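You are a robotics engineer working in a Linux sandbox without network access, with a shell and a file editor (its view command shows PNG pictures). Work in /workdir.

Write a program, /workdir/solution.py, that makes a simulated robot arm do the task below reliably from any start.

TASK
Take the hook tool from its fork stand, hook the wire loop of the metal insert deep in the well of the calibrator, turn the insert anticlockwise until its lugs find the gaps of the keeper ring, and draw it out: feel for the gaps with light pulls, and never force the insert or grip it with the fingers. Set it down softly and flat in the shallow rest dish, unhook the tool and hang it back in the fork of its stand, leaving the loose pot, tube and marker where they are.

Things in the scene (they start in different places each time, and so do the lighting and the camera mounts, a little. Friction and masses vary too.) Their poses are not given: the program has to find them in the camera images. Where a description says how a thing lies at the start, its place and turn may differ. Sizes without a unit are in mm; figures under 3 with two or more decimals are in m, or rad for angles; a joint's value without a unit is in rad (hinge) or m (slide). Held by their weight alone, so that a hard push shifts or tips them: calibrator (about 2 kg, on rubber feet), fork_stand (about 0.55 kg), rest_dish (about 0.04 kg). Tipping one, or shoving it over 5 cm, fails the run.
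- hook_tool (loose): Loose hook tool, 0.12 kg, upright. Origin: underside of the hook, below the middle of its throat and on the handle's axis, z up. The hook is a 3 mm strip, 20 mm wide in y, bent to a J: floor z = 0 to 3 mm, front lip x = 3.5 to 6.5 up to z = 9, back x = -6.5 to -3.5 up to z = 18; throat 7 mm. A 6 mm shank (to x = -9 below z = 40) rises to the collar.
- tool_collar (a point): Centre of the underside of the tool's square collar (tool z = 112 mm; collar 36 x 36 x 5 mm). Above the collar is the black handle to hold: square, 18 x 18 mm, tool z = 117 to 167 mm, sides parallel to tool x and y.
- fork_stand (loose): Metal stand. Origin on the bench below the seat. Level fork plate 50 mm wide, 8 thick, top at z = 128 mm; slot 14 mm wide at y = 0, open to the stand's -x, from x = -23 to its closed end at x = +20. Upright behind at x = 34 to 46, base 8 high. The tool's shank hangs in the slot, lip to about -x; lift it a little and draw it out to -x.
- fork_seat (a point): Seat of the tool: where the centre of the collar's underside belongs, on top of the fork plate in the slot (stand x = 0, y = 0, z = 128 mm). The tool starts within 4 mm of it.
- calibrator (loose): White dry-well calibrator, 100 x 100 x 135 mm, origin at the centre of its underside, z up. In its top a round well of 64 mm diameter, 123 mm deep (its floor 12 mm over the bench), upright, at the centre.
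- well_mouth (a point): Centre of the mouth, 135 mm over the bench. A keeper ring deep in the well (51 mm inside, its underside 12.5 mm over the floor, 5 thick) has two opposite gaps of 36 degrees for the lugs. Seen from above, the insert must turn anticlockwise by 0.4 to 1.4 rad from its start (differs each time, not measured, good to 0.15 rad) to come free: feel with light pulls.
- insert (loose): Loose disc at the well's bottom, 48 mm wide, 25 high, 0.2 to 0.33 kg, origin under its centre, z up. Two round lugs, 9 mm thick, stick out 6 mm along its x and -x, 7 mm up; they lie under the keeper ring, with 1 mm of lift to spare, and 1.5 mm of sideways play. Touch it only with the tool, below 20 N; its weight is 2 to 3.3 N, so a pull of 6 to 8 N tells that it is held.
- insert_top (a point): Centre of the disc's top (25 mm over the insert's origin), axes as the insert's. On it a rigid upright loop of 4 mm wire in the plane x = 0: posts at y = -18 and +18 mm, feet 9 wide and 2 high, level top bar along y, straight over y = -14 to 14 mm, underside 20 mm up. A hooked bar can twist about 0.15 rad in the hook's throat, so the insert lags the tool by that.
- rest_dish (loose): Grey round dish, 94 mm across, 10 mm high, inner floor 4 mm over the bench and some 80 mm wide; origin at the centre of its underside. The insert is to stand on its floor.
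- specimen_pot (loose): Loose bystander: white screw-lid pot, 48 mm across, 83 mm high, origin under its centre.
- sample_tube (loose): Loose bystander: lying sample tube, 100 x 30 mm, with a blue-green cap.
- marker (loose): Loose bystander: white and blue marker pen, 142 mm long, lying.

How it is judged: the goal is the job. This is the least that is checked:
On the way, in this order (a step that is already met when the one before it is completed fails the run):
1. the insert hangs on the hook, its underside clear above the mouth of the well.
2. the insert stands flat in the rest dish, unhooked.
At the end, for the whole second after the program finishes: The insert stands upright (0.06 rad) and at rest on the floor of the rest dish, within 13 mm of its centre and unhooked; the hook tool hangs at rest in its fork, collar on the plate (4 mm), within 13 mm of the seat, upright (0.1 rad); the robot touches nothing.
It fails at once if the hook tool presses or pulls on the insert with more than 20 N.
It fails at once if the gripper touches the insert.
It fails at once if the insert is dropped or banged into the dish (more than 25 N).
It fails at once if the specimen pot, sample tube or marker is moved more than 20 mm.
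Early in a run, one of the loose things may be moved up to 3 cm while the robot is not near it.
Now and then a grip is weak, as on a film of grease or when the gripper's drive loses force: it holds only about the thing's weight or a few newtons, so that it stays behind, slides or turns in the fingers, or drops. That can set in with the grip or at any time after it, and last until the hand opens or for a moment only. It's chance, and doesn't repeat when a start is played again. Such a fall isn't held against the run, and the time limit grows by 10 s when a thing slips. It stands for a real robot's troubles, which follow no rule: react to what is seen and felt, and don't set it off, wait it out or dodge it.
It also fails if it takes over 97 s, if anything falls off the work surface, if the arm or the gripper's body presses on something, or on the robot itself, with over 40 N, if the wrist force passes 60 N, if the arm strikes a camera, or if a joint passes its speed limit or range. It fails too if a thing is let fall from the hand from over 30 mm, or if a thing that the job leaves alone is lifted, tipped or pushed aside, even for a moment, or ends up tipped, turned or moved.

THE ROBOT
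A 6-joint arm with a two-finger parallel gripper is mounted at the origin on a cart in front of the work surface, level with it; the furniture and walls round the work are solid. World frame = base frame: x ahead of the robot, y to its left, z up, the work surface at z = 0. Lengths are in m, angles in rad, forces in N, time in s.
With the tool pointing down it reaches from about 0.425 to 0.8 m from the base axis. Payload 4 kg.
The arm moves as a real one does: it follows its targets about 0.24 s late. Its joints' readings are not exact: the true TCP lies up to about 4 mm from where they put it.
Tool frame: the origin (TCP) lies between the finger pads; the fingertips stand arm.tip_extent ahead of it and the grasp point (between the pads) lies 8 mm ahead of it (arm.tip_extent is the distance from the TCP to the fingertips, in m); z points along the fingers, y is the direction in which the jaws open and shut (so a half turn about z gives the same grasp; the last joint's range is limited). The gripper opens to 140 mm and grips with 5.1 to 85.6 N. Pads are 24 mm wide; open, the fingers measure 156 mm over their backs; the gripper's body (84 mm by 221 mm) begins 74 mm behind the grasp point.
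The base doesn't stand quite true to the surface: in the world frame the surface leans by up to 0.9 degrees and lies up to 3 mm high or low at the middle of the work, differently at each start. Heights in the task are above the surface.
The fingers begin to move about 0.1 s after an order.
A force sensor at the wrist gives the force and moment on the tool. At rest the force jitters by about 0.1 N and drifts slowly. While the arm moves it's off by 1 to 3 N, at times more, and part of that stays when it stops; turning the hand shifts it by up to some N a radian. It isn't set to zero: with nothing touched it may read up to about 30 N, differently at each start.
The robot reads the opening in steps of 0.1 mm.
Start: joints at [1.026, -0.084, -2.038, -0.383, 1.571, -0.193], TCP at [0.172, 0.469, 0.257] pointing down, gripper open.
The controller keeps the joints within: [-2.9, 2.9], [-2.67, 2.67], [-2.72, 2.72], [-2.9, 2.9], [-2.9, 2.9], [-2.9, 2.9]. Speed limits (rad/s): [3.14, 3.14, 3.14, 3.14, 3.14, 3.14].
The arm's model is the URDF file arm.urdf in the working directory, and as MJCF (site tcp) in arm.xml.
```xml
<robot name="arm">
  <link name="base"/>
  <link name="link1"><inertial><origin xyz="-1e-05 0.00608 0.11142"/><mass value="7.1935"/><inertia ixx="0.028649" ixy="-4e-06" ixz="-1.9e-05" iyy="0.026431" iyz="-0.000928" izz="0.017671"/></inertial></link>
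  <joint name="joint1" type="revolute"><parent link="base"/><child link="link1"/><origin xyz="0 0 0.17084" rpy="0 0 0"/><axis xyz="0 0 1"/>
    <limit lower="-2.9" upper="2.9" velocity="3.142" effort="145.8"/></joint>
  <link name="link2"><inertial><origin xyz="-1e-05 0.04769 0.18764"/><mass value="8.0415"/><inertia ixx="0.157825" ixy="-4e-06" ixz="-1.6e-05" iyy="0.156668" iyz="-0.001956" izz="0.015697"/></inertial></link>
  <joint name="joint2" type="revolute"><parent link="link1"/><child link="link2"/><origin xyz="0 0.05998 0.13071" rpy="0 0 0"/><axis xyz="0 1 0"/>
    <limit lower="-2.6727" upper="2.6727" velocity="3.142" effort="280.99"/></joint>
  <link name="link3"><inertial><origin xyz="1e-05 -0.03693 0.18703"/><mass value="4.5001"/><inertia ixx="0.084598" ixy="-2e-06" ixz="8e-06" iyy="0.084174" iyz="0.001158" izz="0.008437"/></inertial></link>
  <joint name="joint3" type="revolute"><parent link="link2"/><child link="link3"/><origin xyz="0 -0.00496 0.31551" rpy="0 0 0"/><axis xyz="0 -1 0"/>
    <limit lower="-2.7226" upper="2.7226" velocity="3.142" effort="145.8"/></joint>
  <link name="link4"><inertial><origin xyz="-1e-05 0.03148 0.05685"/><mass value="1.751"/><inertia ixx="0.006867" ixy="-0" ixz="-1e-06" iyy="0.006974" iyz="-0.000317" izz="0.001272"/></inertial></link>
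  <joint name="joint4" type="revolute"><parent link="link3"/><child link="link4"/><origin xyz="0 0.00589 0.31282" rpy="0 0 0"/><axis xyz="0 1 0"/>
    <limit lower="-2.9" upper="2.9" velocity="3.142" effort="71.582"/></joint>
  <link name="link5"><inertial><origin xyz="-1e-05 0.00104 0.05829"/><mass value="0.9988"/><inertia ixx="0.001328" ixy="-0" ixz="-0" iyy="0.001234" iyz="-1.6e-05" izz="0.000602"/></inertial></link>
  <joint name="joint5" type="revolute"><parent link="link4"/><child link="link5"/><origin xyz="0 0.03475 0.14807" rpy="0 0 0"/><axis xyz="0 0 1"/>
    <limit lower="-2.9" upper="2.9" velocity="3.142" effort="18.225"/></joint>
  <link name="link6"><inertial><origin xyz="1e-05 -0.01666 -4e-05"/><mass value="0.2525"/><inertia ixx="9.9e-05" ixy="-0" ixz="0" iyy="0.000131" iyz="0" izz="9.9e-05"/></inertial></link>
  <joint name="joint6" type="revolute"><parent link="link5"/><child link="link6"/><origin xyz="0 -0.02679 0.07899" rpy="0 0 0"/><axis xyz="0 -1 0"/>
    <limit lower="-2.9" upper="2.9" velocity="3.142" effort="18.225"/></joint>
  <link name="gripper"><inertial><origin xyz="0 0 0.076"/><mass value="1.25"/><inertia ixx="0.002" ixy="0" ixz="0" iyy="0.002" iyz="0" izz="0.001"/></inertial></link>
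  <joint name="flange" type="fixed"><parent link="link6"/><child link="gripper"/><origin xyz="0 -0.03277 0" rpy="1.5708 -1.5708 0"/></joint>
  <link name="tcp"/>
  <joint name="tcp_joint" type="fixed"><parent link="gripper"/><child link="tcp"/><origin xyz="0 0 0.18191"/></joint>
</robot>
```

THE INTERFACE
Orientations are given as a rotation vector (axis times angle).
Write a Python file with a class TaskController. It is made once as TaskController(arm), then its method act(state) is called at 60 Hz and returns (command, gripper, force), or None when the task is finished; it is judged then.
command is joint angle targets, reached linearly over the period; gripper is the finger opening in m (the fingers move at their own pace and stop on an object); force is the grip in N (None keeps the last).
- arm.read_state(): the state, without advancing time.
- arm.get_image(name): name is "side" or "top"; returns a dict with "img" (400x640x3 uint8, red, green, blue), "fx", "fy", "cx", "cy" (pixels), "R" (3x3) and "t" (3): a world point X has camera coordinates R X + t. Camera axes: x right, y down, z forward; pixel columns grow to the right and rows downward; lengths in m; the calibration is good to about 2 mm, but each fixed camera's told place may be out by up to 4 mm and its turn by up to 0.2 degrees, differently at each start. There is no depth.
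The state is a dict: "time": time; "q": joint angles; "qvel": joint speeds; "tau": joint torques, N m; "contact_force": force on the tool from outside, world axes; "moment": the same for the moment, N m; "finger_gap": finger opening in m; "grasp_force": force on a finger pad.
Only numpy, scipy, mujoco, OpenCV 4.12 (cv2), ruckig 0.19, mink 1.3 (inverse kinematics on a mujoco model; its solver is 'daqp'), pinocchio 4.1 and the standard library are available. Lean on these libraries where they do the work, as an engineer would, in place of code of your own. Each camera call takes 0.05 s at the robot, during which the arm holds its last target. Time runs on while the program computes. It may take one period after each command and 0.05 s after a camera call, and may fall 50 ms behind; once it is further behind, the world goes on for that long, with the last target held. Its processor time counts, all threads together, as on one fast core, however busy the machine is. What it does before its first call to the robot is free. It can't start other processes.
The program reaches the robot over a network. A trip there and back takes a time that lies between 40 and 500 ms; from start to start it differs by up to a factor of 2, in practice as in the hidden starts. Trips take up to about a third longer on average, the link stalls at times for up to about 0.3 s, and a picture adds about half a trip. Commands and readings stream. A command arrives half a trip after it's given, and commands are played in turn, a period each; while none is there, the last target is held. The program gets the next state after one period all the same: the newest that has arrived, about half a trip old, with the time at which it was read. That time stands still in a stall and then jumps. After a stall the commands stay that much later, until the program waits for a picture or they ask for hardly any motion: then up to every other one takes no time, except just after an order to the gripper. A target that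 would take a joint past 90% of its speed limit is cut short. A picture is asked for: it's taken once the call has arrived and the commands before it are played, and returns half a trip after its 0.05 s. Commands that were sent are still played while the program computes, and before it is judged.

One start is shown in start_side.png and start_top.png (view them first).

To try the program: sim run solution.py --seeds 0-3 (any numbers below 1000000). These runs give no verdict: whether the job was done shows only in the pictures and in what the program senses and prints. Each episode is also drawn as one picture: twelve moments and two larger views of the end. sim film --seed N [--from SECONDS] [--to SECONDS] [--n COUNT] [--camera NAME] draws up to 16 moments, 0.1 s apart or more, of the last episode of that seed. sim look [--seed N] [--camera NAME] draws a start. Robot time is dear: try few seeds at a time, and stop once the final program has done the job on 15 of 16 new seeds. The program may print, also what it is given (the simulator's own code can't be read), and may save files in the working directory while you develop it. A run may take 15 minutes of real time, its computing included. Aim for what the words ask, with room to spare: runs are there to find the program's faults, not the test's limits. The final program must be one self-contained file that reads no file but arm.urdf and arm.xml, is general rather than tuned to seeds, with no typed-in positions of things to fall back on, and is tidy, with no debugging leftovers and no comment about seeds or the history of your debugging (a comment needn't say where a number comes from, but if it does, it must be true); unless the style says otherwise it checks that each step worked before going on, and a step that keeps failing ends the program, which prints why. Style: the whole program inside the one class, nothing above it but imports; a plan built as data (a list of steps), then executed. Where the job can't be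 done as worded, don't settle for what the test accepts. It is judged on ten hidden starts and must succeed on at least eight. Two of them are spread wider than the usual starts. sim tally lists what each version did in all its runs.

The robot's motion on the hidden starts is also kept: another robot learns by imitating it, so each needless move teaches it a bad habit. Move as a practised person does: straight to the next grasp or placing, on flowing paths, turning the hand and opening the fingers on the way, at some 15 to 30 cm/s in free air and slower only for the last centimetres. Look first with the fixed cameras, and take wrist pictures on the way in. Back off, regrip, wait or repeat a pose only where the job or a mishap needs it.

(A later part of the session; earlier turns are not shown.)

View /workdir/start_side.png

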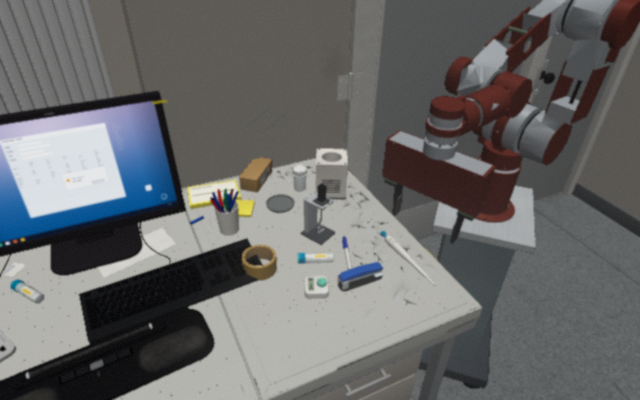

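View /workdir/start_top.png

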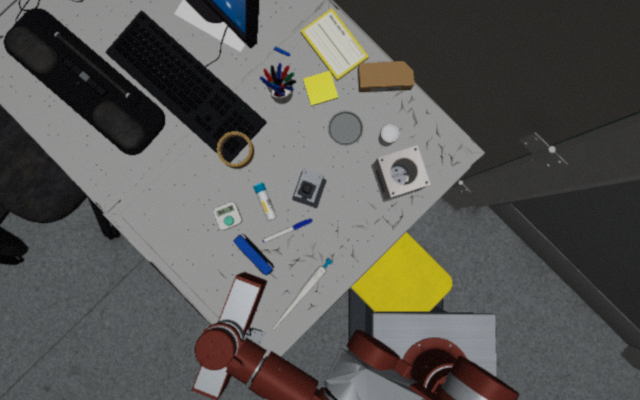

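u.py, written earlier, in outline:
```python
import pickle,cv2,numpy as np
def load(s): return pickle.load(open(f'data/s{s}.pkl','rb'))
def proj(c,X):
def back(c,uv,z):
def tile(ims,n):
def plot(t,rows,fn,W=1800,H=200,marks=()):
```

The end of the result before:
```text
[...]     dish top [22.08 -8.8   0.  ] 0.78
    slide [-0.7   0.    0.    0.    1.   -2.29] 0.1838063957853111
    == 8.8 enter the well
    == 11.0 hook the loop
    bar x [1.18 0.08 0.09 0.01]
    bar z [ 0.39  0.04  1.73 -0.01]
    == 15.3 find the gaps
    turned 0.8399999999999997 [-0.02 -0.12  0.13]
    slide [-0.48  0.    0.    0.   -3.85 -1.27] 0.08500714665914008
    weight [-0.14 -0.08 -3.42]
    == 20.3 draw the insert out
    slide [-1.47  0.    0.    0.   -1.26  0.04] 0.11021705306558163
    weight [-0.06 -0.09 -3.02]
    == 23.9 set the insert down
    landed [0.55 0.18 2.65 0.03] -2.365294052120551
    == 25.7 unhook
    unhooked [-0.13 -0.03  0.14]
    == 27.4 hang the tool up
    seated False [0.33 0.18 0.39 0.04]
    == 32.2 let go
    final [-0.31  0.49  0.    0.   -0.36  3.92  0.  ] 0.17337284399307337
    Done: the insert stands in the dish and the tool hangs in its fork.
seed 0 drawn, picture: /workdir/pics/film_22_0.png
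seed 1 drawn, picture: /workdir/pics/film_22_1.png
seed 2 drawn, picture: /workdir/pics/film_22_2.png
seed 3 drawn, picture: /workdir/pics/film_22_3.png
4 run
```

View /workdir/pics/film_22_0.png

View /workdir/pics/film_22_1.png

```bash
cd /workdir; python3 - <<'E'
from u import *
A=[]
for s in (1,14):
  c=load(s)['top'][0];c['img']=(255*(c['img']/255)**.6/1.4).astype(np.uint8)
  A.append(rect(c,[.5,0,0],[0,-1,0],[1,0,0],.6,960,.05))
cv2.imwrite('pics/A.png',tile(A,2))
E
```

View /workdir/pics/A.png

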